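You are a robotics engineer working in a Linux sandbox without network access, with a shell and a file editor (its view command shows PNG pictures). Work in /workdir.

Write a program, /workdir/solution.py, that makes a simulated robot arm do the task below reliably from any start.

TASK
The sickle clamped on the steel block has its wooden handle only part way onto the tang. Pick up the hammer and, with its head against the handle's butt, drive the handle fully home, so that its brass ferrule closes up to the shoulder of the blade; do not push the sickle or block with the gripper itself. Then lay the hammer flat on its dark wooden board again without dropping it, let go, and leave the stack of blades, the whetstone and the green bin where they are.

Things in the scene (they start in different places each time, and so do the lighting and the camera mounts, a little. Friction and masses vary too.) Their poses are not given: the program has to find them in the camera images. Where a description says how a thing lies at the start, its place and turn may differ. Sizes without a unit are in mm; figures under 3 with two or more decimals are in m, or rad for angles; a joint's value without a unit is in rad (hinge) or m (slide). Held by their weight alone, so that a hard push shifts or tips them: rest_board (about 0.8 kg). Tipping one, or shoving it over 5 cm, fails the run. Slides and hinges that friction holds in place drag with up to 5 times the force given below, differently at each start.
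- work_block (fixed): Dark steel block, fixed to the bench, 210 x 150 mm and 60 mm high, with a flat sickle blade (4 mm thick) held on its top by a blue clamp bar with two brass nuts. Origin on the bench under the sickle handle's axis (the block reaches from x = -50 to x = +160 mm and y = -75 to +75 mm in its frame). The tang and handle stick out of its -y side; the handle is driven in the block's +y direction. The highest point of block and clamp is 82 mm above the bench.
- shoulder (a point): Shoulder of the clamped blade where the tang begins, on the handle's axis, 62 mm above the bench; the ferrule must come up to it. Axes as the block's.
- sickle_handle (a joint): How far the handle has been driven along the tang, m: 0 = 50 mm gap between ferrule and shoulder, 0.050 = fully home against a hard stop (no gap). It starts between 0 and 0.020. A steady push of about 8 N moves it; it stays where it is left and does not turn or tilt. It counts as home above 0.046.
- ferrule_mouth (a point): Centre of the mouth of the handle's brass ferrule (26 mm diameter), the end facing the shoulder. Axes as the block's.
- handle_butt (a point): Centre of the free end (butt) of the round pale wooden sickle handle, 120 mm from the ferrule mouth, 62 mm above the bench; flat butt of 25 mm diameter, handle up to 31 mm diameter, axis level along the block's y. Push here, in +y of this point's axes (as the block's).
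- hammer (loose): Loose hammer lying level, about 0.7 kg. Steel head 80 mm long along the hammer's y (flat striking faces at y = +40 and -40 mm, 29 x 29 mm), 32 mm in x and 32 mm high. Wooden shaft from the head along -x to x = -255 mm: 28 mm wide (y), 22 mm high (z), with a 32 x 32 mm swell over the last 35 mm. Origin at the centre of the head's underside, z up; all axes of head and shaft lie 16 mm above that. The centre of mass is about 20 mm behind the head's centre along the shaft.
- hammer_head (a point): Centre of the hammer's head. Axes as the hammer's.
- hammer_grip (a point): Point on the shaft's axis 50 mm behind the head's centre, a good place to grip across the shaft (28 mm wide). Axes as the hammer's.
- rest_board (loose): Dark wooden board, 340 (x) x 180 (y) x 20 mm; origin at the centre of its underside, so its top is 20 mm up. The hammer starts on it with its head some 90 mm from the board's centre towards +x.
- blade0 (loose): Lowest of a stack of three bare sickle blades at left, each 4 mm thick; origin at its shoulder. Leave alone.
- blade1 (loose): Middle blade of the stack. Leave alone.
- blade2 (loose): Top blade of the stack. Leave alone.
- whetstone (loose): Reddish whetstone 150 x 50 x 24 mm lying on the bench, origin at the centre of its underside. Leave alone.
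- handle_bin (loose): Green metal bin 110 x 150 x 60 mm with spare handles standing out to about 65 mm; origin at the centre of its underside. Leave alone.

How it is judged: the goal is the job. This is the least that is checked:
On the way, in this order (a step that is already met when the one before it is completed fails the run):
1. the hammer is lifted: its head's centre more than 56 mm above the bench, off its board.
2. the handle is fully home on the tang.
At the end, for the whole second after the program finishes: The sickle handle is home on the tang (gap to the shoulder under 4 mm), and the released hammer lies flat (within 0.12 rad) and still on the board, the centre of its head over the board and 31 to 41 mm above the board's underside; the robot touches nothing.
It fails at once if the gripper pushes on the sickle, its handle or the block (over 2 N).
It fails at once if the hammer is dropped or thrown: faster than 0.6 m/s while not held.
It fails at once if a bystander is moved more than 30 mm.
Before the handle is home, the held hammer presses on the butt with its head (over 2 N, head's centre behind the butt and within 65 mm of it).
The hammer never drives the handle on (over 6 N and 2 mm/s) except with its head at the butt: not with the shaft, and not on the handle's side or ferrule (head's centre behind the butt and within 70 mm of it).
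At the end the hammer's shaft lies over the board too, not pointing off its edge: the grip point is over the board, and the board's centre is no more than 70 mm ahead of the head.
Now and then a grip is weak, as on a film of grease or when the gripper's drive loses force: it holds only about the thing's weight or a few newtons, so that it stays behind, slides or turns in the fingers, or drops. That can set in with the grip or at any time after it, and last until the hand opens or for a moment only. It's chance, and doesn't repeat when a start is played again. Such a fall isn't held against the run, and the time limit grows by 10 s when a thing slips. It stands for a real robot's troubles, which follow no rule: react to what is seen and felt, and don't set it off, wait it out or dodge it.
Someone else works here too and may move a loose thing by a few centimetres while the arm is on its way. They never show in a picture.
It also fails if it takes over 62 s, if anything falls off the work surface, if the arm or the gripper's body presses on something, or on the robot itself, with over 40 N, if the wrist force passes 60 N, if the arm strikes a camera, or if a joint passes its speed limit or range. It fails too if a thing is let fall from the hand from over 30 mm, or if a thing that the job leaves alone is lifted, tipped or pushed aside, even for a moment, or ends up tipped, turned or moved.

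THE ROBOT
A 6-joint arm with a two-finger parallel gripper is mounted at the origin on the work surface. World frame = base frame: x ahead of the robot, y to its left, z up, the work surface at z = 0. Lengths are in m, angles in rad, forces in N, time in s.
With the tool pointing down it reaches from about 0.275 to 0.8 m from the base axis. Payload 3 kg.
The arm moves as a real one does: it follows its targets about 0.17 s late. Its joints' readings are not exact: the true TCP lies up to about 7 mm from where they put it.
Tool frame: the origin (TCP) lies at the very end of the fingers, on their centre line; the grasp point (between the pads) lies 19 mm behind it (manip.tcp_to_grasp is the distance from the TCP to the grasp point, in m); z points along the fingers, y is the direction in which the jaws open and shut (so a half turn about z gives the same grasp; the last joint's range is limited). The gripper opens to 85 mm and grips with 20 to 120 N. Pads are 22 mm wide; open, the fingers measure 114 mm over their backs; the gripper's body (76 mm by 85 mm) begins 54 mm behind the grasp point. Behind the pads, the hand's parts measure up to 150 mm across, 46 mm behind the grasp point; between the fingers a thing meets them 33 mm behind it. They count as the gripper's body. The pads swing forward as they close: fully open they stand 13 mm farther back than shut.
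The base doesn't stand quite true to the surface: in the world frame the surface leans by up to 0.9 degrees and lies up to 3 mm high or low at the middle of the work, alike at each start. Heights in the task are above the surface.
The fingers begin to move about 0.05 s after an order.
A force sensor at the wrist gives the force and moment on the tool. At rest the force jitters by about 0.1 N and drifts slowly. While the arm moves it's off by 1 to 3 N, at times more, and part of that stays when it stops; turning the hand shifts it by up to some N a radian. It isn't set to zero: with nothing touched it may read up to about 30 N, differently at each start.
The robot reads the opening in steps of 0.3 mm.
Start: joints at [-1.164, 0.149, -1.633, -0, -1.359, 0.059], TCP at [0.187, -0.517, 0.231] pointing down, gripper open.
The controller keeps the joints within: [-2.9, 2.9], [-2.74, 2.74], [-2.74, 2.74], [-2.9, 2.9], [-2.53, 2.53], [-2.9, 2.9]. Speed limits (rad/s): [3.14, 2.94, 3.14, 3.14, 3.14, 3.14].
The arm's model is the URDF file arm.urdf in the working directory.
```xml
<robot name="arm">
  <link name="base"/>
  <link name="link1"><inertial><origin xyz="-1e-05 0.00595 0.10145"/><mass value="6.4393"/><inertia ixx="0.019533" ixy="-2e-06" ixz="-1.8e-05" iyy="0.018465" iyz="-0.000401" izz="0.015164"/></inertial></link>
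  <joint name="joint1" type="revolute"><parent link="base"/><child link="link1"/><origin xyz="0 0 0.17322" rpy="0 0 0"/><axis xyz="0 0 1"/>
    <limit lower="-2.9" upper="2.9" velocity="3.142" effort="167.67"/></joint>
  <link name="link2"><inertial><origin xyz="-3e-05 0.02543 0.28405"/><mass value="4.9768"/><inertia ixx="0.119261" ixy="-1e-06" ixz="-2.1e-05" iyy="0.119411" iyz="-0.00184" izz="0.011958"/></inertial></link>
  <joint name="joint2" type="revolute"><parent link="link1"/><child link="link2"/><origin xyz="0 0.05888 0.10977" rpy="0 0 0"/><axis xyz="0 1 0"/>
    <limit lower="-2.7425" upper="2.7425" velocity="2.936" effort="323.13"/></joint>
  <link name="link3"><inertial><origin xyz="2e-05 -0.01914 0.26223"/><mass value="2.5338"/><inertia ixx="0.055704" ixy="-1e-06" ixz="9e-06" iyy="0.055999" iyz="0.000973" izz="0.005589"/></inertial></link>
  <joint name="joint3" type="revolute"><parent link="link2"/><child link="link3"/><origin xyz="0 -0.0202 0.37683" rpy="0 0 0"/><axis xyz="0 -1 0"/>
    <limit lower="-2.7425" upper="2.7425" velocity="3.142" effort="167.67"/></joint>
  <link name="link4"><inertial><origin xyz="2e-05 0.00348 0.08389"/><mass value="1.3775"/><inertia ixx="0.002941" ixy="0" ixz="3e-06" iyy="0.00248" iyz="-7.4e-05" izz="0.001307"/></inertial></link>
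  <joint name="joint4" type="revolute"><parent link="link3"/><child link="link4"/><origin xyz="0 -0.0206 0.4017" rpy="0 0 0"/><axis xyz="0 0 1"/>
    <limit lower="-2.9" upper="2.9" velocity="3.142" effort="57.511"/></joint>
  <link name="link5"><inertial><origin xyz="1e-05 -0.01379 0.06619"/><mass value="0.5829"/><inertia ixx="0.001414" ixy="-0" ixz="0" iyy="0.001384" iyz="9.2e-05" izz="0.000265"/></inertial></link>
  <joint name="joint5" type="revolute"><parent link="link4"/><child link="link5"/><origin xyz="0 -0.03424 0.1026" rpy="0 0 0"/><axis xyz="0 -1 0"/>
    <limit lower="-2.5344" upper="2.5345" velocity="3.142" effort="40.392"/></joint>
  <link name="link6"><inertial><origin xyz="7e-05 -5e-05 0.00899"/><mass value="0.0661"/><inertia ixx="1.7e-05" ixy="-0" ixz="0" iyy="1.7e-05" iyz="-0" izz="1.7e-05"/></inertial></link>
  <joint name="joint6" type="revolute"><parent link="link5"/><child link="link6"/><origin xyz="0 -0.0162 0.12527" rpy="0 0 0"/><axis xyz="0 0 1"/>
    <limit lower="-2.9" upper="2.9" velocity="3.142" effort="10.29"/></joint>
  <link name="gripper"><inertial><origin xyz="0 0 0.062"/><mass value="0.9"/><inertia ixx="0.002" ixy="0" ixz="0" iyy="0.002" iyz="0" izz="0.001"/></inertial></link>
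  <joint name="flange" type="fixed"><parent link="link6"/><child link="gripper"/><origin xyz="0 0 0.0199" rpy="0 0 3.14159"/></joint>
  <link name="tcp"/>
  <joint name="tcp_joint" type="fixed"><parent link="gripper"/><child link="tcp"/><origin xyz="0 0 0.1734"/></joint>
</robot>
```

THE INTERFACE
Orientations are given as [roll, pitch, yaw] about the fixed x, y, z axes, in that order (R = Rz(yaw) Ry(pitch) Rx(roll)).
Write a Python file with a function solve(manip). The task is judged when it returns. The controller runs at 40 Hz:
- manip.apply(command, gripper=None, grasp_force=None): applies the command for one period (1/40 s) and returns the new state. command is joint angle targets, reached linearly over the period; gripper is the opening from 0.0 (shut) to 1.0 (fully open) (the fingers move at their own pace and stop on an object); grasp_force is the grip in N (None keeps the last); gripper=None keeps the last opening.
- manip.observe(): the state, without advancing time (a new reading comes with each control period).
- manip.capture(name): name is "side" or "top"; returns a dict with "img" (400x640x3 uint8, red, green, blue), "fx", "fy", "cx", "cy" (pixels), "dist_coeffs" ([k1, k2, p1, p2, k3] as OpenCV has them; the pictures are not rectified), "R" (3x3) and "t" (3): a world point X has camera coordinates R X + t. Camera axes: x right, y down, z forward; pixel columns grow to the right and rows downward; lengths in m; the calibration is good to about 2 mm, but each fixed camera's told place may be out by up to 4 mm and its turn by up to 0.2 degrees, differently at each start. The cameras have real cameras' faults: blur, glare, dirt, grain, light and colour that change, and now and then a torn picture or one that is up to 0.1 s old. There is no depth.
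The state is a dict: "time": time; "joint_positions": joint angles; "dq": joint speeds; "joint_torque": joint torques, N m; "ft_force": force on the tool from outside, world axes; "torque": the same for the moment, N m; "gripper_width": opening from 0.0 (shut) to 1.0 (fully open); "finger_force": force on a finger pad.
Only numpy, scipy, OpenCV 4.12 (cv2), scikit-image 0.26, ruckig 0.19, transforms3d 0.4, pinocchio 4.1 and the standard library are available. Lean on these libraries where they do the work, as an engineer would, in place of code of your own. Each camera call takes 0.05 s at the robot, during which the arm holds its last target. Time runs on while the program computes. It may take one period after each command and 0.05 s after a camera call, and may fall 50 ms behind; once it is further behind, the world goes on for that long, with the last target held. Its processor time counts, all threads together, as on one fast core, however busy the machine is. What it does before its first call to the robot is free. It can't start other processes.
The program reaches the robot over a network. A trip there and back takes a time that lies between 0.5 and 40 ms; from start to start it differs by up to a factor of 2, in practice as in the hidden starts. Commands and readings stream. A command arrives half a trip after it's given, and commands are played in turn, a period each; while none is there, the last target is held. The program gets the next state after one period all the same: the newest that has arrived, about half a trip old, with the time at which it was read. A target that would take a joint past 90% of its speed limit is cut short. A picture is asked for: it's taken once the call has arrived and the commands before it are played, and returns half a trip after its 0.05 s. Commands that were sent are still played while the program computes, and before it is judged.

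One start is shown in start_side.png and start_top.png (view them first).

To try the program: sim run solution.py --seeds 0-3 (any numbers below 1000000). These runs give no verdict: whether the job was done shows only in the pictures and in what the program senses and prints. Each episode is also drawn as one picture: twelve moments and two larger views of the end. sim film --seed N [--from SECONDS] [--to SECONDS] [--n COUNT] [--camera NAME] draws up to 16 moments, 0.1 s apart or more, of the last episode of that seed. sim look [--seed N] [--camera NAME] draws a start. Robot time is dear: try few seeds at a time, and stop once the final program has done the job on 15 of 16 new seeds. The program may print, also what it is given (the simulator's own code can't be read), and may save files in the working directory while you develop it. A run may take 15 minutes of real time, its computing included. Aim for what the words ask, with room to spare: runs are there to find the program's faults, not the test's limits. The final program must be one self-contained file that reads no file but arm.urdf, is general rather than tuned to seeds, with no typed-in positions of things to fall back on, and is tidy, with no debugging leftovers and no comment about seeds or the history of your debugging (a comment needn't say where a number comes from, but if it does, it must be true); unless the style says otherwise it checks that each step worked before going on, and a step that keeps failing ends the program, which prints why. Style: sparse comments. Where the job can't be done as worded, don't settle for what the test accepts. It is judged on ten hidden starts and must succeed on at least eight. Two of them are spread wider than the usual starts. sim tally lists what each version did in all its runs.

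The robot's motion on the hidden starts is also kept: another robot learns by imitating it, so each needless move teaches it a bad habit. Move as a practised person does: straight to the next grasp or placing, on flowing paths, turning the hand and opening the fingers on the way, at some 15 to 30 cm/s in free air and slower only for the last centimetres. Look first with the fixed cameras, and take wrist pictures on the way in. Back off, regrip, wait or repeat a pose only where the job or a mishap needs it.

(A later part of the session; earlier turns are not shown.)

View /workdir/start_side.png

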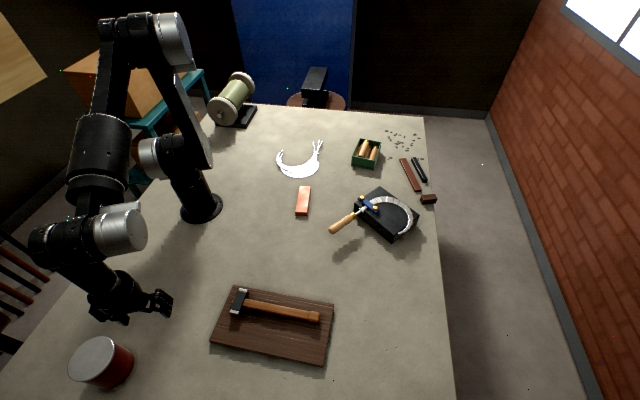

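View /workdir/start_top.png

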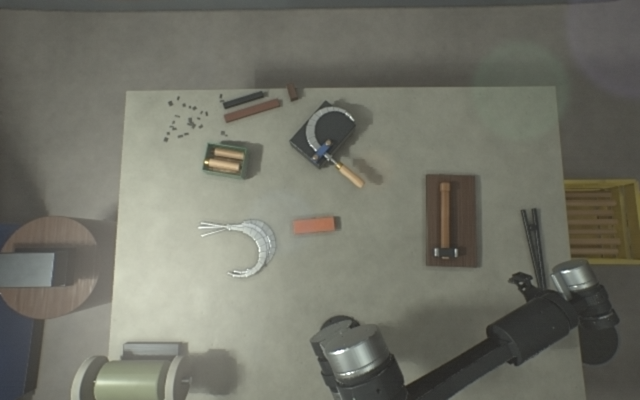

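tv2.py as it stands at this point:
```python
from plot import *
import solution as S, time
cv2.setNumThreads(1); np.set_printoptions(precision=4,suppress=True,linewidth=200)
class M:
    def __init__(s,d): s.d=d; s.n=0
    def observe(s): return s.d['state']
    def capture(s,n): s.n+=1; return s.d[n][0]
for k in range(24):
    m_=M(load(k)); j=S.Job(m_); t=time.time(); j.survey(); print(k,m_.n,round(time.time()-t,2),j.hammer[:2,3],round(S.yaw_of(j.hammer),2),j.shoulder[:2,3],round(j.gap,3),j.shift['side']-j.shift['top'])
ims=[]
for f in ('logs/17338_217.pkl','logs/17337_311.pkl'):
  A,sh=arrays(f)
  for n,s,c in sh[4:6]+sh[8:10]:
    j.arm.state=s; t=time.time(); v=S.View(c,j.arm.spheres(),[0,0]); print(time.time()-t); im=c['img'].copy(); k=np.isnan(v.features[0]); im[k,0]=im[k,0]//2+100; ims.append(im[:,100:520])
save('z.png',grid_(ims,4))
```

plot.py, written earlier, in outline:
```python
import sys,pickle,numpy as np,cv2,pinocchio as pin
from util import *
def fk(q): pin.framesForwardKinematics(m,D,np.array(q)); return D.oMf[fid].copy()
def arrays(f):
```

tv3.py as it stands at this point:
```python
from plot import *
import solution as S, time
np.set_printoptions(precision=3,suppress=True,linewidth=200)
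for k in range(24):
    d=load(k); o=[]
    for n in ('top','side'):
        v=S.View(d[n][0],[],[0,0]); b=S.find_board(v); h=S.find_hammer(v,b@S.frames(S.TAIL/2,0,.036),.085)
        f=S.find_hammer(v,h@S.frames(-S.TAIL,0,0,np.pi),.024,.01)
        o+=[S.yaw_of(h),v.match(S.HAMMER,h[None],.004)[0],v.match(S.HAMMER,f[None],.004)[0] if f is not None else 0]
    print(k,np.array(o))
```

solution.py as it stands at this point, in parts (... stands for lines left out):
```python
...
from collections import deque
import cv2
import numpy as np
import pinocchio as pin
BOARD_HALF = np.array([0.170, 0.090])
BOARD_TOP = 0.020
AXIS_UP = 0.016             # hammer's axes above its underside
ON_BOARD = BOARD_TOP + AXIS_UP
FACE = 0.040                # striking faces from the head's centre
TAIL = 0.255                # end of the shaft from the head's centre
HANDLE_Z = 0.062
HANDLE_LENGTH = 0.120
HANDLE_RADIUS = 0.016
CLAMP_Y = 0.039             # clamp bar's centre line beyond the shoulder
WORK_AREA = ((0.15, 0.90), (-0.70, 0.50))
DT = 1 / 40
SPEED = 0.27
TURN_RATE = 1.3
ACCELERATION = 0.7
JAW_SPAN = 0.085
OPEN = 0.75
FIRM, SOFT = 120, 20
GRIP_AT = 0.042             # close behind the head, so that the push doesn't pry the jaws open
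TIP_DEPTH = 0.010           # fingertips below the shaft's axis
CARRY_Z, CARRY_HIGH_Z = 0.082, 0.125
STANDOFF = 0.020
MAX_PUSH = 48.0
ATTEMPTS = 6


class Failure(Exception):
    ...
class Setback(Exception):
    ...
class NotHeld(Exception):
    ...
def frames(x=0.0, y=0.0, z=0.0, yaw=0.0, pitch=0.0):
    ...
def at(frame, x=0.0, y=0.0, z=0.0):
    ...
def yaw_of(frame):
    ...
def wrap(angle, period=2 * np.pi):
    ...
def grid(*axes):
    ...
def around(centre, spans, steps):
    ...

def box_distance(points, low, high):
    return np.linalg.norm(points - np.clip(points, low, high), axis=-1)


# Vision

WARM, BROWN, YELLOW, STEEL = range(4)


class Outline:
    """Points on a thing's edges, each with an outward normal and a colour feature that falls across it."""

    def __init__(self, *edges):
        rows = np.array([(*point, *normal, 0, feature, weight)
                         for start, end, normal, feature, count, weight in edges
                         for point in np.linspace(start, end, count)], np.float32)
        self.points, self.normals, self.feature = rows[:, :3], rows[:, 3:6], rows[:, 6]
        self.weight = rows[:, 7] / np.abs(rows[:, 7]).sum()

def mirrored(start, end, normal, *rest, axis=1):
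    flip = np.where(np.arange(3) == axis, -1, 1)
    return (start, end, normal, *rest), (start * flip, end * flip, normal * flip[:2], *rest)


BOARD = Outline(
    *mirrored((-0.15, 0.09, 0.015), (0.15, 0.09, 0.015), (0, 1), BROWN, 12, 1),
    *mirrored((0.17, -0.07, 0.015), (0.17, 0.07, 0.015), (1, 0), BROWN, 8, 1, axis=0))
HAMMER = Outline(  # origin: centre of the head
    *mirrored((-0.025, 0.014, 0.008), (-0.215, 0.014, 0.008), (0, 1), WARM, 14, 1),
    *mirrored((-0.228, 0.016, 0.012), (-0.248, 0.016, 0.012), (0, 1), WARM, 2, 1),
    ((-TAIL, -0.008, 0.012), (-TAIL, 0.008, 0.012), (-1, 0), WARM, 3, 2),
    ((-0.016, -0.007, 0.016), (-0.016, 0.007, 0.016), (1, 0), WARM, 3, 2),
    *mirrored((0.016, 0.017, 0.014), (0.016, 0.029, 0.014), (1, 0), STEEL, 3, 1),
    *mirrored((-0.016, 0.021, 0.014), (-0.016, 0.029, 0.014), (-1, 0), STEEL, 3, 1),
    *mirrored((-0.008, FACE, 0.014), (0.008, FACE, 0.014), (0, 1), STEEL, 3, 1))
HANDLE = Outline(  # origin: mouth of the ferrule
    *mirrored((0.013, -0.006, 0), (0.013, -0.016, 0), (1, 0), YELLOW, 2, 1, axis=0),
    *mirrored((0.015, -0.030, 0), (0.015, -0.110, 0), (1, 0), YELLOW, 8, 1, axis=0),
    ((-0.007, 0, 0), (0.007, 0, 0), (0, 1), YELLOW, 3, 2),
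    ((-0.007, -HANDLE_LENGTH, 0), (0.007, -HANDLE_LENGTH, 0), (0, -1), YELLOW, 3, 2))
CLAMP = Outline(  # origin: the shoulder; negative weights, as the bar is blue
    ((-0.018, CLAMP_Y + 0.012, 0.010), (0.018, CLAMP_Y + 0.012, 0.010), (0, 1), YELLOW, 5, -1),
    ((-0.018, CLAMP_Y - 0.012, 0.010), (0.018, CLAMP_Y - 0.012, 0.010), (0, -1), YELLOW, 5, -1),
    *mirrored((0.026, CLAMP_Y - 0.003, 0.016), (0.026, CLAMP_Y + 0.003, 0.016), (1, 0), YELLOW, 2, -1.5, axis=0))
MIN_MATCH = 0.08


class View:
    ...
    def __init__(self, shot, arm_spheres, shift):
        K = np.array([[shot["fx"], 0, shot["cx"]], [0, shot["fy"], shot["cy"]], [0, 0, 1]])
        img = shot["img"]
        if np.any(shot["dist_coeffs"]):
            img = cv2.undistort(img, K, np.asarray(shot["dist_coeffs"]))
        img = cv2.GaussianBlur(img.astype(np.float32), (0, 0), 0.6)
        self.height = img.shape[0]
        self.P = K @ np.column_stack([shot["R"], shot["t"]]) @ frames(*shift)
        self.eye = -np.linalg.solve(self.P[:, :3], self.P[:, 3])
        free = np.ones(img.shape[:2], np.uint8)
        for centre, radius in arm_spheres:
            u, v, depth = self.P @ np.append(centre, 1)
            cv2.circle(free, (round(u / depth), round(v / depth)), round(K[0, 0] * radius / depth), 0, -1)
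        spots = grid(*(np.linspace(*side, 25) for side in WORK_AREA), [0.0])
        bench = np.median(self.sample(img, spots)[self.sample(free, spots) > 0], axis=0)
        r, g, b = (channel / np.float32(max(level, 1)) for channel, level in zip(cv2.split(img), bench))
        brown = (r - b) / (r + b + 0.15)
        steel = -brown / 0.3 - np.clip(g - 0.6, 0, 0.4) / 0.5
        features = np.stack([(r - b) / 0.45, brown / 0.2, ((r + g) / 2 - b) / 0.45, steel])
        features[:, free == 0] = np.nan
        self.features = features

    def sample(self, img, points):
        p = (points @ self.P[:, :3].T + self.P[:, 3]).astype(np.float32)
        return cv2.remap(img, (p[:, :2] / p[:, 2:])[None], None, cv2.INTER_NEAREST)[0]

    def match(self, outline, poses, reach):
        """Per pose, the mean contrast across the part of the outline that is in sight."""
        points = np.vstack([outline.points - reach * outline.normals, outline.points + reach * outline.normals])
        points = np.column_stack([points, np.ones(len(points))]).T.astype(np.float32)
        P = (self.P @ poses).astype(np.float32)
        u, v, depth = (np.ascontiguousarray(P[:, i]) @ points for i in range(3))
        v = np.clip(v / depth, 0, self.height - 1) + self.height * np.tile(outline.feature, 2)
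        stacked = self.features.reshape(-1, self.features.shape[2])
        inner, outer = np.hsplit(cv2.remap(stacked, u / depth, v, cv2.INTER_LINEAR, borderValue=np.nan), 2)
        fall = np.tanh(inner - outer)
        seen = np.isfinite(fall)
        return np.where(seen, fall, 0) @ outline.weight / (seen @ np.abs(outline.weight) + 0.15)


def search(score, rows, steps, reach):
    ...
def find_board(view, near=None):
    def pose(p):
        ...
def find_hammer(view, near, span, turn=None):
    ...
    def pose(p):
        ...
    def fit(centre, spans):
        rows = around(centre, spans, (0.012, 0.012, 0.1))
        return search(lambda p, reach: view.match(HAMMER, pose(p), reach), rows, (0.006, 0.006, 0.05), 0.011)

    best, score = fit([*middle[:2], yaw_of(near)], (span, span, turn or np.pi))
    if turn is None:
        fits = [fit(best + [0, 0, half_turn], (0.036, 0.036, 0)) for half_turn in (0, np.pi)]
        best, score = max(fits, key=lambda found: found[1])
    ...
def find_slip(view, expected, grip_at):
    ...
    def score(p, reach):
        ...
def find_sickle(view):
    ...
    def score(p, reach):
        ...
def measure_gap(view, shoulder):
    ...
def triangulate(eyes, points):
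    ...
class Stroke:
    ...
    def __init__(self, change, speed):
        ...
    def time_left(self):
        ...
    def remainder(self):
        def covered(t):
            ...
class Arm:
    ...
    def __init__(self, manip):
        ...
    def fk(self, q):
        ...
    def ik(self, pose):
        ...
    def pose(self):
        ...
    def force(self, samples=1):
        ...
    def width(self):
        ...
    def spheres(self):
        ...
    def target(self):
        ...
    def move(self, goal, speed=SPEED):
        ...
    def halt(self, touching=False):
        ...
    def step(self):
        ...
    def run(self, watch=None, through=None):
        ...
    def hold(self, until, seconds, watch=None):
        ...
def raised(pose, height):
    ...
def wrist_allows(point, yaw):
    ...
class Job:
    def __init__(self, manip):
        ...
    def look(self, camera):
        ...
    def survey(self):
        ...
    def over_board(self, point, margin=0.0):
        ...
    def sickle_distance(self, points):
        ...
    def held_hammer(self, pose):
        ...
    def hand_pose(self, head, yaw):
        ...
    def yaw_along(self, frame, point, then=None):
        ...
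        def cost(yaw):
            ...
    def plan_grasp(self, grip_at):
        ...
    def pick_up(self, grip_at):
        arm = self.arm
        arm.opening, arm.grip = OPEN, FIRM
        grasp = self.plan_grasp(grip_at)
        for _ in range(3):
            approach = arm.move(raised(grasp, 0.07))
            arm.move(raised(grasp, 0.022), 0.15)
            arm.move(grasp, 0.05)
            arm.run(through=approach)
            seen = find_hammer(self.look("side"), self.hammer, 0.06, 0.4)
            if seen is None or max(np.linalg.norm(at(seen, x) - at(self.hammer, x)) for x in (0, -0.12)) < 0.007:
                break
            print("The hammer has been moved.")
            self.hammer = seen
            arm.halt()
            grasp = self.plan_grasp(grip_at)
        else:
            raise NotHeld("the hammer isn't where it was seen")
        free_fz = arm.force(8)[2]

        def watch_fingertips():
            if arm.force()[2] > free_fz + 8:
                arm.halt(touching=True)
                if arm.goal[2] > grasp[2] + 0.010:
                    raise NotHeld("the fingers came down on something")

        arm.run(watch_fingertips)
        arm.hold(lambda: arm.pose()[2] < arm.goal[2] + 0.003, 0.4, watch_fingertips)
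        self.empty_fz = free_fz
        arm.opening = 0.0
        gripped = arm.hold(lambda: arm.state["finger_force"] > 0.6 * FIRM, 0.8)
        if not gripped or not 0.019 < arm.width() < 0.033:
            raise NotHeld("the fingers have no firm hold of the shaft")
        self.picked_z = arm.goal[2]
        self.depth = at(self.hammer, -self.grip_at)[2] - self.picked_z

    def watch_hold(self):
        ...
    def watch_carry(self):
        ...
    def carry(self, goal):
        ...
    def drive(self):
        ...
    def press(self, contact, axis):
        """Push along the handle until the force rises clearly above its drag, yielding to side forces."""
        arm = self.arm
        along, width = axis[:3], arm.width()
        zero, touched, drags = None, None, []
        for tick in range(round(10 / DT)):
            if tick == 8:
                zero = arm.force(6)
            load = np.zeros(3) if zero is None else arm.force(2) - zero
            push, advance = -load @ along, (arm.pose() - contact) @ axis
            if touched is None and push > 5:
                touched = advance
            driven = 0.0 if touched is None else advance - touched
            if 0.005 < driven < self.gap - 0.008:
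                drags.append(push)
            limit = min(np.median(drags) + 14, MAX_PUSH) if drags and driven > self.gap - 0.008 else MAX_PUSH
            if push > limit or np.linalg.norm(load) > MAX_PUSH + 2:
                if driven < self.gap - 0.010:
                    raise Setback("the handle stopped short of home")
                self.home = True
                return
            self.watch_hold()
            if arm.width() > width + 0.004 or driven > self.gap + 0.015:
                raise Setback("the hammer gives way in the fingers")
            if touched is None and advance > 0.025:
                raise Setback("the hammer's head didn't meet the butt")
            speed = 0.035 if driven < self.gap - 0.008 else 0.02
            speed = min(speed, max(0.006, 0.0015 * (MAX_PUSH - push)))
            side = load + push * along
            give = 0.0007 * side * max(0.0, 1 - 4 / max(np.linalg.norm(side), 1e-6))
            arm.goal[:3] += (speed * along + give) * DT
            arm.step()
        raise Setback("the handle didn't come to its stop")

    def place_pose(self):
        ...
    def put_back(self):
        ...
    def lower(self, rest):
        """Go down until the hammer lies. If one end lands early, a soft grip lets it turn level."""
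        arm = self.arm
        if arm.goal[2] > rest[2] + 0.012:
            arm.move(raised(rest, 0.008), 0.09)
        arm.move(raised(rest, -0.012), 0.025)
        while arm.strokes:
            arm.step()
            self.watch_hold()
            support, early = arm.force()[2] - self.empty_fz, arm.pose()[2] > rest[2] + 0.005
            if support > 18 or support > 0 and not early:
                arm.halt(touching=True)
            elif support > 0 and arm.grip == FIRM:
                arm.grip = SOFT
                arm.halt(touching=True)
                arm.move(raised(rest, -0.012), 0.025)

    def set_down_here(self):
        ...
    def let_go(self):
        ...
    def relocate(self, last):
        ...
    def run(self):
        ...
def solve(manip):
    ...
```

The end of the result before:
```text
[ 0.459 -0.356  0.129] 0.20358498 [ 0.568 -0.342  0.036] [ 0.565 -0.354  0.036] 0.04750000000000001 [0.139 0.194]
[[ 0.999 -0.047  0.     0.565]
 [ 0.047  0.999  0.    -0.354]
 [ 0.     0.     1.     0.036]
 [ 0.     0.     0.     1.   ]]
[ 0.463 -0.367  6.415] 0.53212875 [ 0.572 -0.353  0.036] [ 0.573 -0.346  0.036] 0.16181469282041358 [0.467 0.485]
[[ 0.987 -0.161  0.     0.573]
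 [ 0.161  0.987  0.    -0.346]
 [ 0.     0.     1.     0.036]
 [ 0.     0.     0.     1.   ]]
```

```bash
cd /workdir; python - <<'E'
s=open('solution.py').read()
s=s.replace("WARM, BROWN, YELLOW, STEEL = range(4)","WARM, BROWN, YELLOW, LIGHT = range(4)")
s=s.replace('''    *mirrored((0.016, 0.017, 0.014), (0.016, 0.029, 0.014), (1, 0), STEEL, 3, 1),
    *mirrored((-0.016, 0.021, 0.014), (-0.016, 0.029, 0.014), (-1, 0), STEEL, 3, 1),
    *mirrored((-0.008, FACE, 0.014), (0.008, FACE, 0.014), (0, 1), STEEL, 3, 1))''','''    *mirrored((0.016, 0.020, 0.014), (0.016, 0.034, 0.014), (1, 0), BROWN, 3, -0.7),
    *mirrored((-0.016, 0.022, 0.014), (-0.016, 0.034, 0.014), (-1, 0), BROWN, 3, -0.7),
    *mirrored((-0.008, FACE, 0.014), (0.008, FACE, 0.014), (0, 1), BROWN, 3, -0.7))''')
s=s.replace('''        brown = (r - b) / (r + b + 0.15)
        steel = -brown / 0.3 - np.clip(g - 0.6, 0, 0.4) / 0.5
        features = np.stack([(r - b) / 0.45, brown / 0.2, ((r + g) / 2 - b) / 0.45, steel])
        features[:, free == 0] = np.nan
        self.features = features
''','''        self.features = np.stack([(r - b) / 0.45, (r - b) / (r + b + 0.15) / 0.2, ((r + g) / 2 - b) / 0.45, g])
        self.features[:, free == 0] = np.nan
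''')
s=s.replace('''    def match(self, outline''','''    def steel(self, hammer):
        """How grey and dark the picture is where this hammer's head would be: 0 for steel, down to -1."""
        points = grid([-0.007, 0, 0.007], np.linspace(-0.024, 0.024, 7), [0.014]) @ hammer[:3, :3].T + at(hammer)
        brown, light = (np.nan_to_num(self.sample(self.features[f], points)) for f in (BROWN, LIGHT))
        return -np.clip(np.maximum(brown, (light - 0.6) / 0.4), 0, 1).mean()

    def match(self, outline''')
s=s.replace("key=lambda found: found[1])","key=lambda found: found[1] + 0.2 * view.steel(pose(found[0])))")
s=s.replace("CLAMP = Outline(  # origin: the shoulder; negative weights, as the bar is blue","CLAMP = Outline(  # origin: the shoulder")
s=s.replace('''each with an outward normal and a colour feature that falls across it."""''','''each with an outward normal and a colour feature that falls across it.

    An edge is (start, end, normal, feature, number of points, weight); a negative weight is for a rise.
    """''')
open('solution.py','w').write(s)
E
sed -i 's/ if f is not None else 0\]/,v.steel(h),v.steel(f)]/' tv3.py
OMP_NUM_THREADS=1 python tv3.py;OMP_NUM_THREADS=1 python tv2.py
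```

View /workdir/z.png

```text
0 [ 0.4    0.236  0.187 -0.141 -0.59   0.394  0.453  0.318 -0.    -1.   ]
1 [ 0.135  0.224  0.174 -0.043 -0.381 -3.011  0.466  0.549 -0.446 -0.917]
2 [ 0.075  0.208  0.159 -0.011 -0.751  0.081  0.455  0.316 -0.453 -0.808]
3 [-0.019  0.251  0.212 -0.005 -0.13  -0.031  0.591  0.432 -0.    -0.597]
4 [-2.876  0.242  0.161 -0.018 -0.632 -2.857  0.458  0.312 -0.    -0.748]
5 [-0.075  0.243  0.181 -0.035 -0.928 -0.075  0.526  0.416 -0.108 -0.962]
6 [-0.286  0.188  0.155 -0.12  -0.774 -0.242  0.36   0.208 -0.    -0.927]
7 [ 0.05   0.221  0.157 -0.017 -0.513  0.056  0.372  0.25  -0.    -0.644]
8 [ 0.12   0.223  0.131 -0.005 -0.549  0.11   0.332  0.237 -0.    -0.551]
9 [-0.404  0.212  0.13  -0.006 -0.913 -0.392  0.448  0.28  -0.    -0.898]
10 [-0.012  0.265  0.198 -0.036 -0.493  0.014  0.385  0.34  -0.078 -0.447]
11 [-0.028  0.203  0.127 -0.001 -0.588 -0.021  0.54   0.366 -0.    -0.816]
12 [ 0.235  0.175  0.149 -0.011 -0.403  0.235  0.424  0.328 -0.    -0.042]
13 [-0.165  0.184  0.112 -0.045 -0.361 -0.171  0.554  0.401 -0.    -0.641]
14 [ 0.038  0.198  0.159 -0.034 -0.25   0.038  0.349  0.284 -0.094 -0.804]
15 [ 0.006  0.239  0.17  -0.02  -0.263  0.006  0.556  0.448 -0.    -0.37 ]
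16 [ 3.054  0.214  0.133 -0.028 -0.644  3.073  0.389  0.244 -0.    -0.817]
17 [-0.031  0.197  0.125 -0.004 -0.865 -0.006  0.366  0.226 -0.029 -1.   ]
18 [ 0.114  0.24   0.187 -0.013 -0.54   0.119  0.373  0.259 -0.    -0.819]
19 [-0.101  0.256  0.198 -0.046 -0.515 -0.094  0.537  0.432 -0.    -0.637]
20 [ 0.044  0.224  0.196 -0.044 -0.925  0.037  0.538  0.396 -0.018 -0.723]
21 [-2.765  0.219  0.118 -0.005 -0.877 -2.746  0.373  0.253 -0.    -0.517]
22 [ 2.941  0.203  0.125 -0.    -0.628  2.939  0.403  0.285 -0.508 -1.   ]
23 [-0.044  0.234  0.165 -0.031 -0.774 -0.044  0.36   0.256 -0.369 -0.818]
0 2 0.14 [ 0.6249 -0.3193] 0.4 [0.5191 0.0926] 0.032 [-0.0005 -0.011 ]
1 2 0.11 [ 0.5696 -0.3443] 0.14 [0.6723 0.004 ] 0.038 [ 0.0031 -0.011 ]
2 2 0.11 [ 0.6124 -0.2904] 0.08 [0.5504 0.0758] 0.049 [0.0045 0.0013]
3 2 0.11 [ 0.5572 -0.3955] -0.02 [0.6526 0.1897] 0.044 [ 0.009  -0.0146]
4 2 0.11 [ 0.4404 -0.2925] -2.88 [0.6586 0.053 ] 0.039 [ 0.0049 -0.003 ]
5 2 0.11 [ 0.6698 -0.2429] -0.08 [0.5268 0.1117] 0.031 [0.0052 0.0008]
6 2 0.11 [ 0.5799 -0.4122] -0.29 [0.598  0.1741] 0.048 [ 0.0077 -0.0039]
7 2 0.11 [ 0.5372 -0.4224] 0.05 [0.5937 0.1715] 0.045 [ 0.0007 -0.004 ]
8 2 0.11 [ 0.6419 -0.2591] 0.12 [0.4956 0.0815] 0.034 [ 0.0016 -0.0043]
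9 2 0.11 [ 0.5667 -0.3967] -0.4 [0.6625 0.1241] 0.036 [-0.0041 -0.005 ]
10 2 0.11 [ 0.6079 -0.2228] -0.01 [0.5967 0.0622] 0.04 [-0.0008  0.0012]
11 2 0.11 [ 0.5062 -0.3106] -0.03 [0.5149 0.0249] 0.043 [ 0.003  -0.0092]
12 2 0.1 [ 0.5541 -0.2569] 0.24 [0.5348 0.1419] 0.048 [ 0.0068 -0.0052]
13 2 0.11 [ 0.6057 -0.3881] -0.16 [0.6508 0.0256] 0.048 [-0.0061 -0.0095]
14 2 0.1 [ 0.6719 -0.2463] 0.04 [0.5894 0.0439] 0.039 [ 0.003  -0.0105]
15 2 0.11 [ 0.5032 -0.4123] 0.01 [0.583  0.0598] 0.039 [ 0.0015 -0.0075]
16 2 0.1 [ 0.4425 -0.1806] 3.06 [0.6231 0.1132] 0.038 [ 0.0082 -0.0041]
17 2 0.11 [ 0.5122 -0.308 ] -0.03 [0.6498 0.0628] 0.046 [ 0.006  -0.0121]
18 2 0.11 [ 0.5043 -0.2742] 0.11 [0.6128 0.1493] 0.027 [ 0.0022 -0.0047]
19 2 0.11 [ 0.5281 -0.4018] -0.1 [0.4826 0.1585] 0.043 [-0.0014 -0.01  ]
20 2 0.1 [ 0.478  -0.2888] 0.04 [ 0.5846 -0.0184] 0.043 [ 0.0053 -0.0065]
21 2 0.1 [ 0.3355 -0.2748] -2.76 [0.6194 0.0411] 0.034 [-0.0039 -0.0105]
22 2 0.11 [ 0.4289 -0.2443] 2.94 [0.5204 0.0647] 0.041 [-0.0007 -0.0037]
23 2 0.1 [ 0.5249 -0.2404] -0.04 [0.6727 0.1132] 0.038 [ 0.     -0.0083]
0.019431114196777344
0.019230365753173828
0.009516000747680664
0.01617121696472168
0.017444610595703125
0.0069506168365478516
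0.013692617416381836
0.013653278350830078
```

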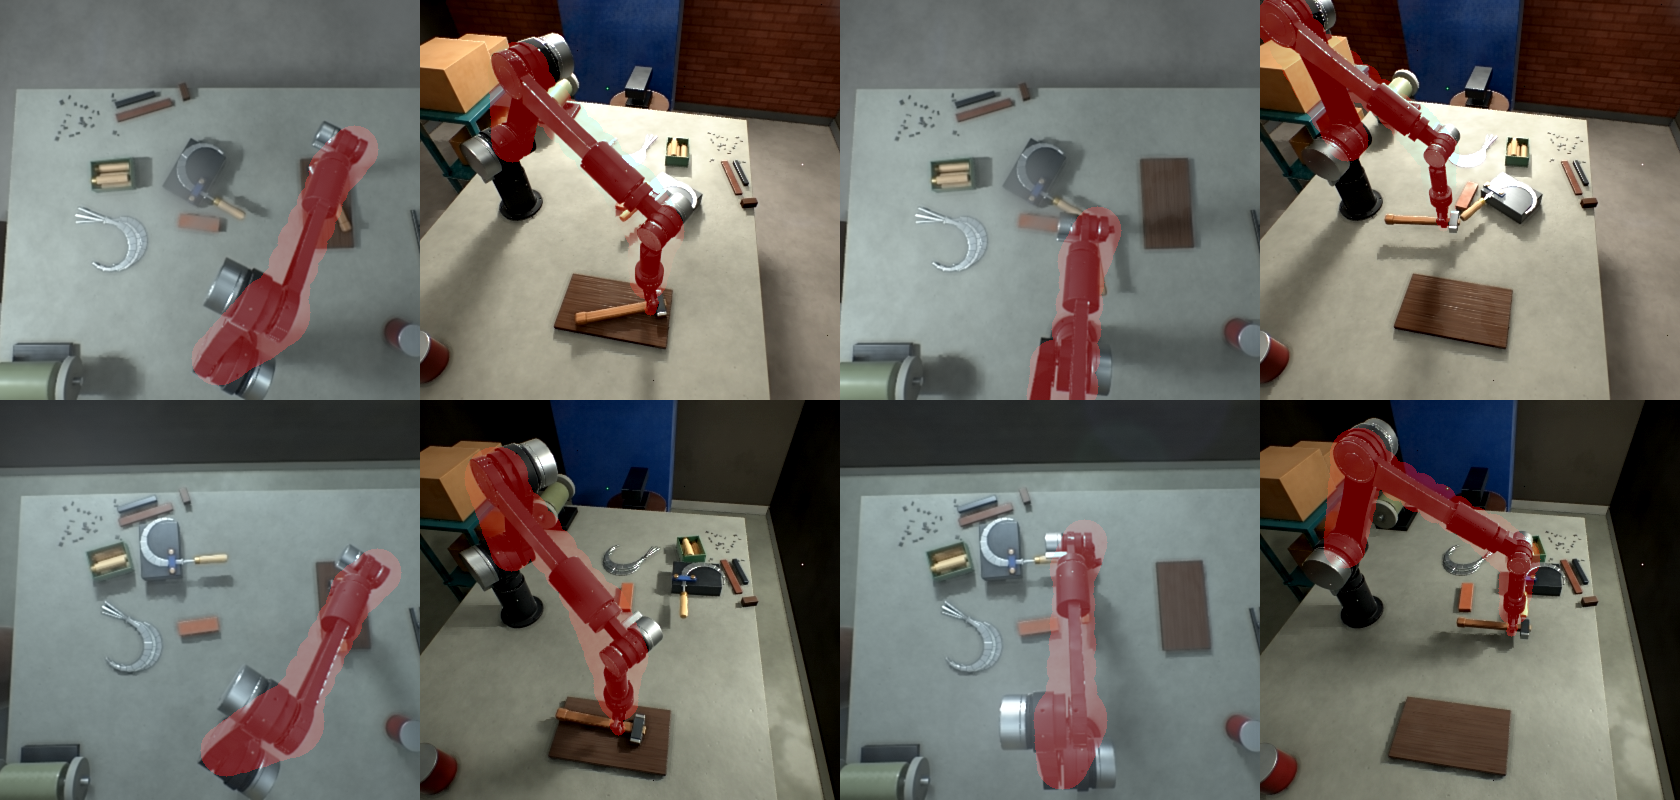

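```bash
cd /workdir; cat solution.py devtail.txt > dev.py; sim run dev.py --seeds 0-3
```

```text
seed 0: ran (13.42 s, 0.05 s of it while the program computed)
  peaks (forces smoothed over 0.04 s; joint_speed as a share of its limit): {'wrist_N': 36.84, 'joint_speed': 0.34}
  printed:
      0.0 find_sickle [array([ 0.5194,  0.0953,  0.062 , -0.5294]), np.float64(0.032)]
      0.0 find_hammer [ 0.6252 -0.3166  0.036   0.4   ]
      0.0 find_hammer [ 0.6247 -0.3278  0.036   0.3938]
      2.3 find_hammer [ 0.6266 -0.3208  0.036   0.3813]
      5.6 find_slip [0. 0.]
      11.2 measure_gap -0.0004999999999999952
      12.1 find_hammer [ 0.595  -0.3432  0.036   0.0189]
    The handle is home and the hammer is back on its board.
    logs/17951_889.pkl
seed 1: ran (13.74 s, 0.05 s of it while the program computed)
  peaks (forces smoothed over 0.04 s; joint_speed as a share of its limit): {'wrist_N': 37.04, 'joint_speed': 0.16}
  printed:
      0.0 find_sickle [array([0.6481, 0.1933, 0.062 , 0.07  ]), np.float64(0.044)]
      0.0 find_hammer [ 0.5527 -0.3919  0.036  -0.0188]
      0.0 find_hammer [ 0.5617 -0.407   0.036  -0.0312]
      1.9 find_hammer [ 0.5579 -0.3964  0.036  -0.0312]
      5.3 find_slip [0. 0.]
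      11.5 measure_gap -0.0009999999999999957
      12.4 find_hammer [ 0.579  -0.3994  0.036   0.013 ]
    The handle is home and the hammer is back on its board.
    logs/17951_998.pkl
seed 2: ran (12.95 s, 0.06 s of it while the program computed)
  peaks (forces smoothed over 0.04 s; joint_speed as a share of its limit): {'wrist_N': 39.01, 'joint_speed': 0.25}
  printed:
      0.0 find_sickle [array([0.6561, 0.0537, 0.062 , 0.0919]), np.float64(0.039)]
      0.0 find_hammer [ 0.438  -0.2918  0.036  -2.8757]
      0.0 find_hammer [ 0.4431 -0.2956  0.036  -2.8569]
      2.0 find_hammer [ 0.4413 -0.2948  0.036  -2.8507]
      5.1 find_slip [0. 0.]
      10.7 measure_gap 0.002000000000000007
      11.6 find_hammer [ 0.4444 -0.2615  0.036   3.0826]
    The handle is home and the hammer is back on its board.
    logs/17950_290.pkl
seed 3: ran (12.65 s, 0.06 s of it while the program computed)
  peaks (forces smoothed over 0.04 s; joint_speed as a share of its limit): {'wrist_N': 35.78, 'joint_speed': 0.15}
  printed:
      0.0 find_sickle [array([0.5482, 0.0755, 0.062 , 0.455 ]), np.float64(0.049)]
      0.0 find_hammer [ 0.6101 -0.2907  0.036   0.075 ]
      0.0 find_hammer [ 0.6146 -0.2892  0.036   0.0812]
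      2.3 find_hammer [ 0.6122 -0.2933  0.036   0.0875]
      4.9 find_slip [0. 0.]
      10.4 measure_gap -0.0004999999999999952
      11.3 find_hammer [ 0.6265 -0.2821  0.036   0.0943]
    The handle is home and the hammer is back on its board.
    logs/17950_756.pkl
seed 0 drawn, picture: /workdir/pics/film_31_0.png
seed 1 drawn, picture: /workdir/pics/film_31_1.png
seed 2 drawn, picture: /workdir/pics/film_31_2.png
seed 3 drawn, picture: /workdir/pics/film_31_3.png
4 run
```

```bash
cd /workdir; python plot.py logs/17951_889.pkl; cat > shots.py <<'E'
from plot import *
ims=[]
for f in sys.argv[1:]:
    A,sh=arrays(f)
    for n,s,c in sh:
        p=fk(s['joint_positions']).translation
        if s['time']>1 and n=='side':
            u,v=proj(c,p).astype(int); im=cv2.getRectSubPix(c['img'],(160,100),(float(u),float(v))); im=np.clip(im*(110/np.median(im)),0,255).astype(np.uint8)
            im=cv2.resize(im,None,fx=2.5,fy=2.5,interpolation=cv2.INTER_CUBIC); cv2.putText(im,f"{f[-7:-4]} {s['time']:.1f}",(3,14),0,.5,(0,255,0)); ims.append(im)
save('z.png',grid_(ims,4))
E
python shots.py logs/1795*
```

View /workdir/p.png

View /workdir/z.png

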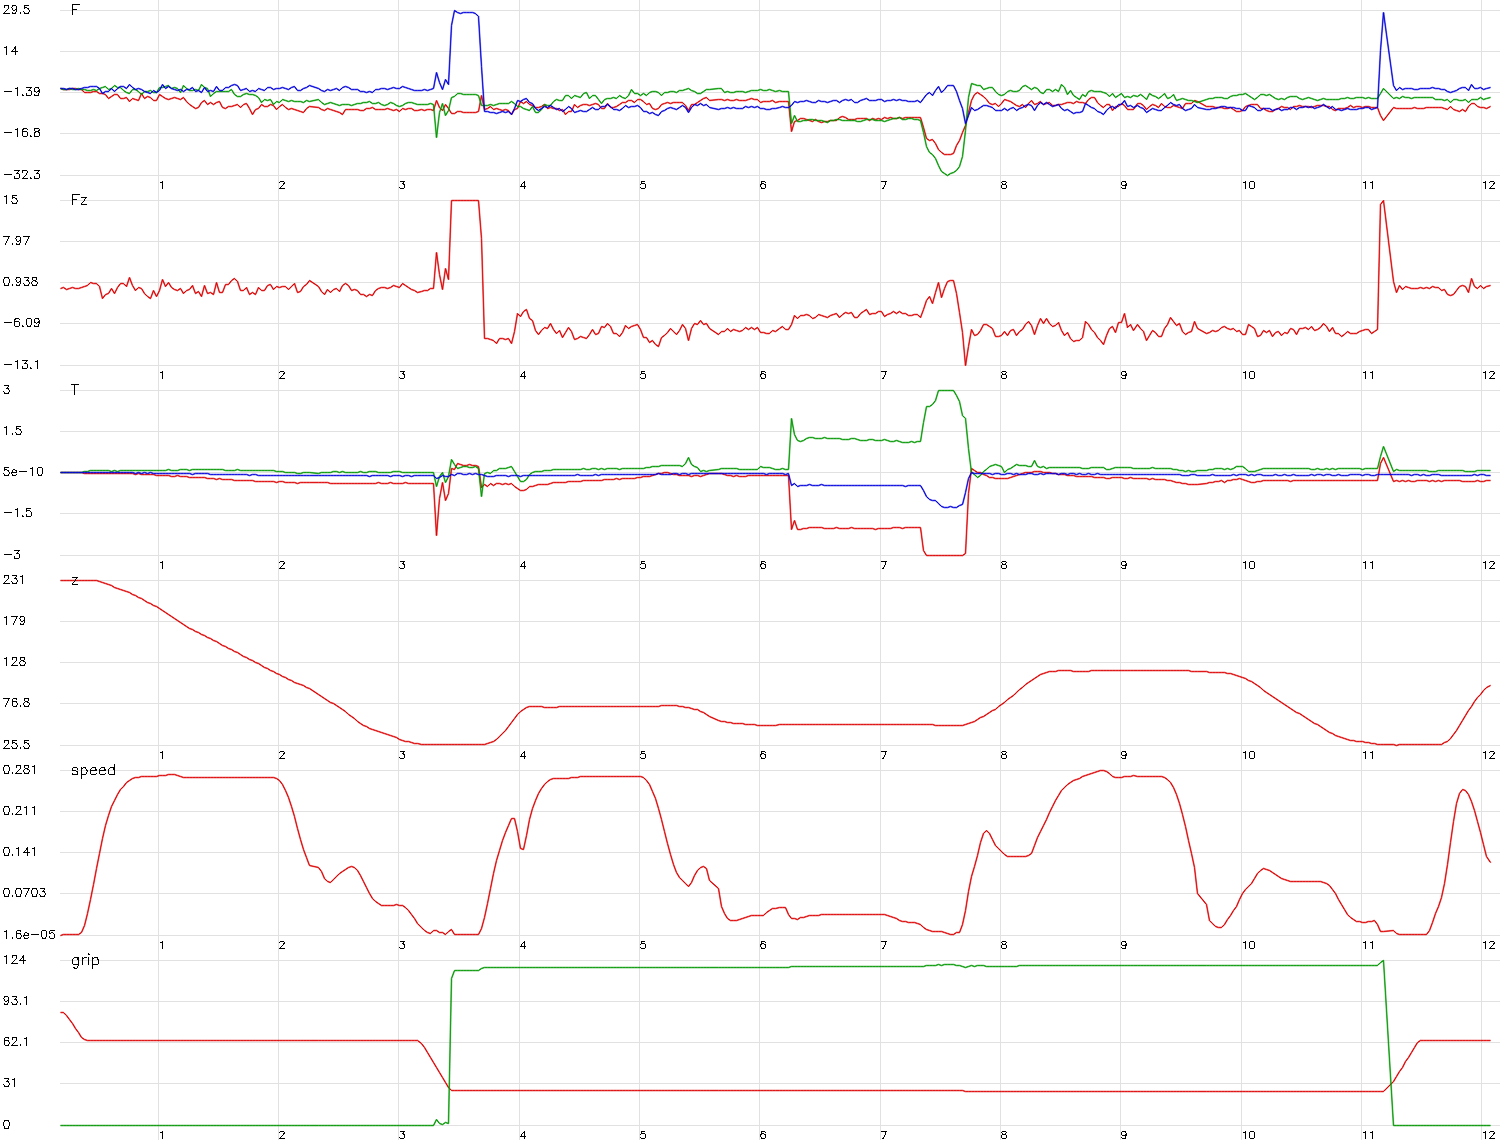

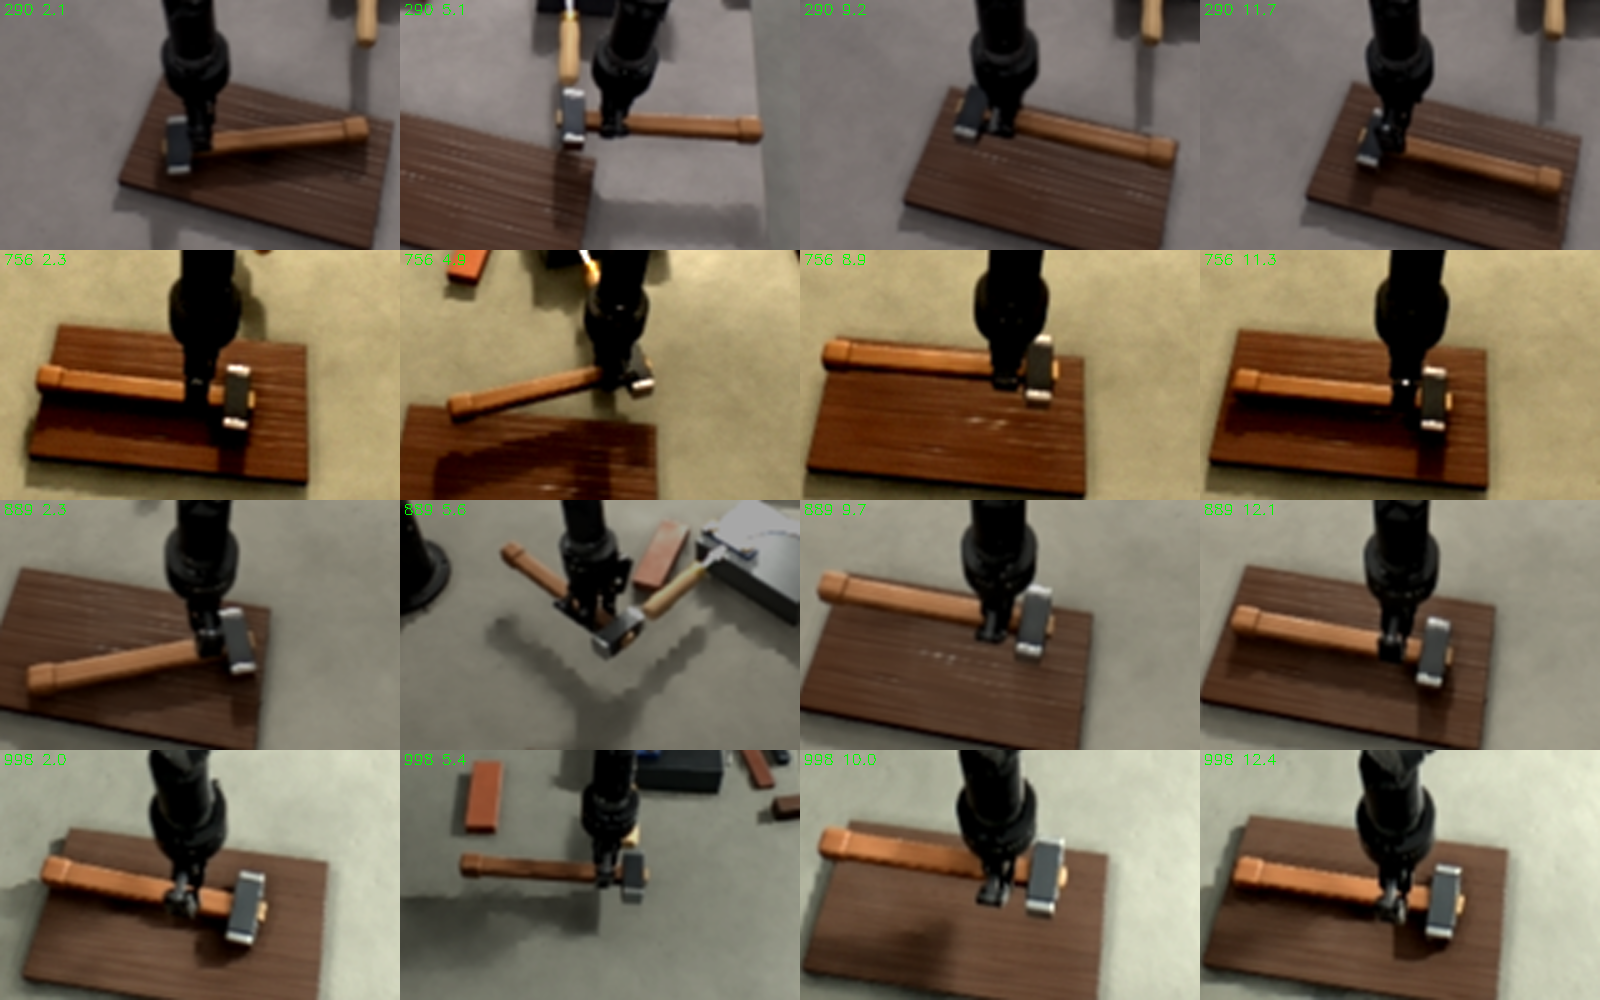

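```bash
cd /workdir; python - <<'E'
s=open('solution.py').read()
s=s.replace('''                self.home = True
                return''','''                self.home, self.gap = True, 0.0
                return''')
s=s.replace('''        arm.opening = 0.0
        gripped''','''        arm.opening = 0.0
        arm.move(raised(arm.goal, 0.002))  # or the closing pads would press the hammer into the board
        gripped''')
s=s.replace("TIP_DEPTH = 0.010 ","TIP_DEPTH = 0.012 ")
s=s.replace('''            arm.move(raised(rest, 0.008), 0.09)
        arm.move(raised(rest, -0.012), 0.025)''','''            arm.move(raised(rest, 0.004), 0.09)
        arm.move(raised(rest, -0.012), 0.012)''')
open('solution.py','w').write(s)
E
cat > inj.txt <<'E'
# fault injection: (phase, seconds into it, ticks, opening)
def mk(phase,dt,ticks,opening):
    st={'n':ticks}
    def hook(g,f):
        if PH.get('phase')==phase and _now()-PH['t0']>dt and st['n']==ticks or 0<st['n']<ticks:
            if st['n']==ticks: print('  INJECT',phase,dt,ticks,opening,round(_now(),2))
            st['n']-=1; return opening,20
        return g,f
    return hook
E
t(){ (cat solution.py devtail.txt inj.txt; echo "HOOK=mk($2)") > dev_$1.py; sim run dev_$1.py --seeds $1 | grep -v '^1 run'; }
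t 4 "'drive',1.3,8,.5"; t 5 "'press',1.2,8,.5"; t 6 "'drive',0.9,5,.335"; t 7 "'put_back',1.0,8,.5"
```

```text
seed 4: ran (24.14 s)
  peaks (forces smoothed over 0.04 s; joint_speed as a share of its limit): {'wrist_N': 43.3, 'joint_speed': 0.42}
  printed:
      0.0 find_sickle [array([ 0.6708,  0.0067,  0.062 , -0.3631]), np.float64(0.038)]
      0.0 find_hammer [ 0.5681 -0.3416  0.036   0.135 ]
      0.0 find_hammer [ 0.5719 -0.3529  0.036   0.1288]
      2.0 find_hammer [ 0.5701 -0.3444  0.036   0.1288]
      INJECT drive 1.3 8 0.5 4.51
      4.6 find_slip [0. 0.]
    Taking a new grip: the grip on the hammer has given way.
    Picking up again: the hammer's weight isn't on the hand.
      5.0 measure_gap 0.04000000000000004
      6.0 find_hammer [ 0.5928 -0.2246  0.036  -0.405 ]
      7.8 find_hammer [ 0.5892 -0.2147  0.026  -0.43  ]
      7.8 find_hammer [ 0.5862 -0.22    0.026  -0.43  ]
      9.7 find_hammer [ 0.5924 -0.218   0.021  -0.4167]
      13.1 measure_gap 0.03800000000000004
      14.0 find_hammer [ 0.5814 -0.3533  0.036   0.1479]
      14.5 find_hammer [ 0.5815 -0.3548  0.036   0.1417]
      17.1 find_slip [0. 0.]
      21.9 measure_gap 0.0005000000000000056
      22.8 find_hammer [ 0.5767 -0.3552  0.036   0.1475]
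    The handle is home and the hammer is back on its board.
    logs/18035_339.pkl
seed 4 drawn, picture: /workdir/pics/film_32_4.png
seed 5: ran (28.97 s, 0.05 s of it while the program computed)
  peaks (forces smoothed over 0.04 s; joint_speed as a share of its limit): {'wrist_N': 34.94, 'joint_speed': 0.19}
  printed:
      0.0 find_sickle [array([ 0.5941,  0.1751,  0.062 , -0.2056]), np.float64(0.048)]
      0.0 find_hammer [ 0.5761 -0.4112  0.036  -0.2857]
      0.0 find_hammer [ 0.5843 -0.4133  0.036  -0.2419]
      2.0 find_hammer [ 0.5806 -0.4098  0.036  -0.2419]
      5.4 find_slip [0. 0.]
      INJECT press 1.2 8 0.5 6.56
    Taking a new grip: the hammer gives way in the fingers.
    Picking up again: the hammer's weight isn't on the hand.
      7.0 measure_gap 0.029000000000000033
      8.0 find_hammer [ 0.5579 -0.0247  0.036  -0.2996]
      9.7 find_hammer [ 0.5618 -0.0171  0.026  -0.2746]
      9.7 find_hammer [ 0.5574 -0.0194  0.026  -0.3121]
      11.4 find_hammer [ 0.5564 -0.0171  0.025  -0.2873]
      16.6 measure_gap 0.029000000000000033
      17.4 find_hammer [ 0.5423 -0.4399  0.036  -0.1822]
      17.9 find_hammer [ 0.5423 -0.4399  0.036  -0.1822]
      21.4 find_slip [0. 0.]
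      26.7 measure_gap -0.0019999999999999966
      27.6 find_hammer [ 0.5424 -0.4377  0.036  -0.1758]
    The handle is home and the hammer is back on its board.
    logs/18085_814.pkl
seed 5 drawn, picture: /workdir/pics/film_33_5.png
seed 6: ran (17.9 s, 0.05 s of it while the program computed)
  peaks (forces smoothed over 0.04 s; joint_speed as a share of its limit): {'wrist_N': 37.8, 'joint_speed': 0.26}
  printed:
      0.0 find_sickle [array([ 0.5241,  0.1115,  0.062 , -0.0044]), np.float64(0.031)]
      0.0 find_hammer [ 0.6671 -0.2431  0.036  -0.075 ]
      0.0 find_hammer [ 0.6709 -0.2415  0.036  -0.0688]
      2.5 find_hammer [ 0.6691 -0.2427  0.036  -0.0688]
      INJECT drive 0.9 5 0.335 4.63
    Picking up again: the hammer's weight isn't on the hand.
      4.9 measure_gap 0.030500000000000034
      5.7 find_hammer [ 0.5676 -0.1652  0.036  -0.0653]
      7.4 find_hammer [ 0.5655 -0.1701  0.026  -0.1215]
      7.4 find_hammer [ 0.5647 -0.1577  0.026  -0.059 ]
      9.2 find_hammer [ 0.5653 -0.1674  0.0411 -0.1064]
      11.5 find_slip [0. 0.]
      15.7 measure_gap 0.0005000000000000056
      16.5 find_hammer [ 0.6932 -0.2128  0.036   0.0939]
    The handle is home and the hammer is back on its board.
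    logs/18119_754.pkl
seed 6 drawn, picture: /workdir/pics/film_34_6.png
seed 7: ran (19.62 s, 0.07 s of it while the program computed)
  peaks (forces smoothed over 0.04 s; joint_speed as a share of its limit): {'wrist_N': 41.25, 'joint_speed': 0.2}
  printed:
      0.0 find_sickle [array([0.5934, 0.1725, 0.062 , 0.0963]), np.float64(0.045)]
      0.0 find_hammer [ 0.5368 -0.4214  0.036   0.05  ]
      0.0 find_hammer [ 0.5375 -0.4251  0.036   0.0563]
      1.9 find_hammer [ 0.5372 -0.4216  0.036   0.0563]
      5.3 find_slip [0. 0.]
      INJECT put_back 1.0 8 0.5 8.55
    Picking up again: the hammer's weight isn't on the hand.
      9.0 measure_gap -0.0004999999999999952
      9.8 find_hammer [ 0.5891 -0.1903  0.036   0.0957]
      11.6 find_hammer [ 0.5884 -0.1776  0.026   0.0895]
      11.6 find_hammer [ 0.589  -0.1835  0.026   0.102 ]
      13.4 find_hammer [ 0.5892 -0.179   0.0186  0.0996]
      17.4 measure_gap -0.0004999999999999952
      18.3 find_hammer [ 0.5461 -0.4038  0.036   0.1436]
    The handle is home and the hammer is back on its board.
    logs/18161_524.pkl
seed 7 drawn, picture: /workdir/pics/film_35_7.png
```

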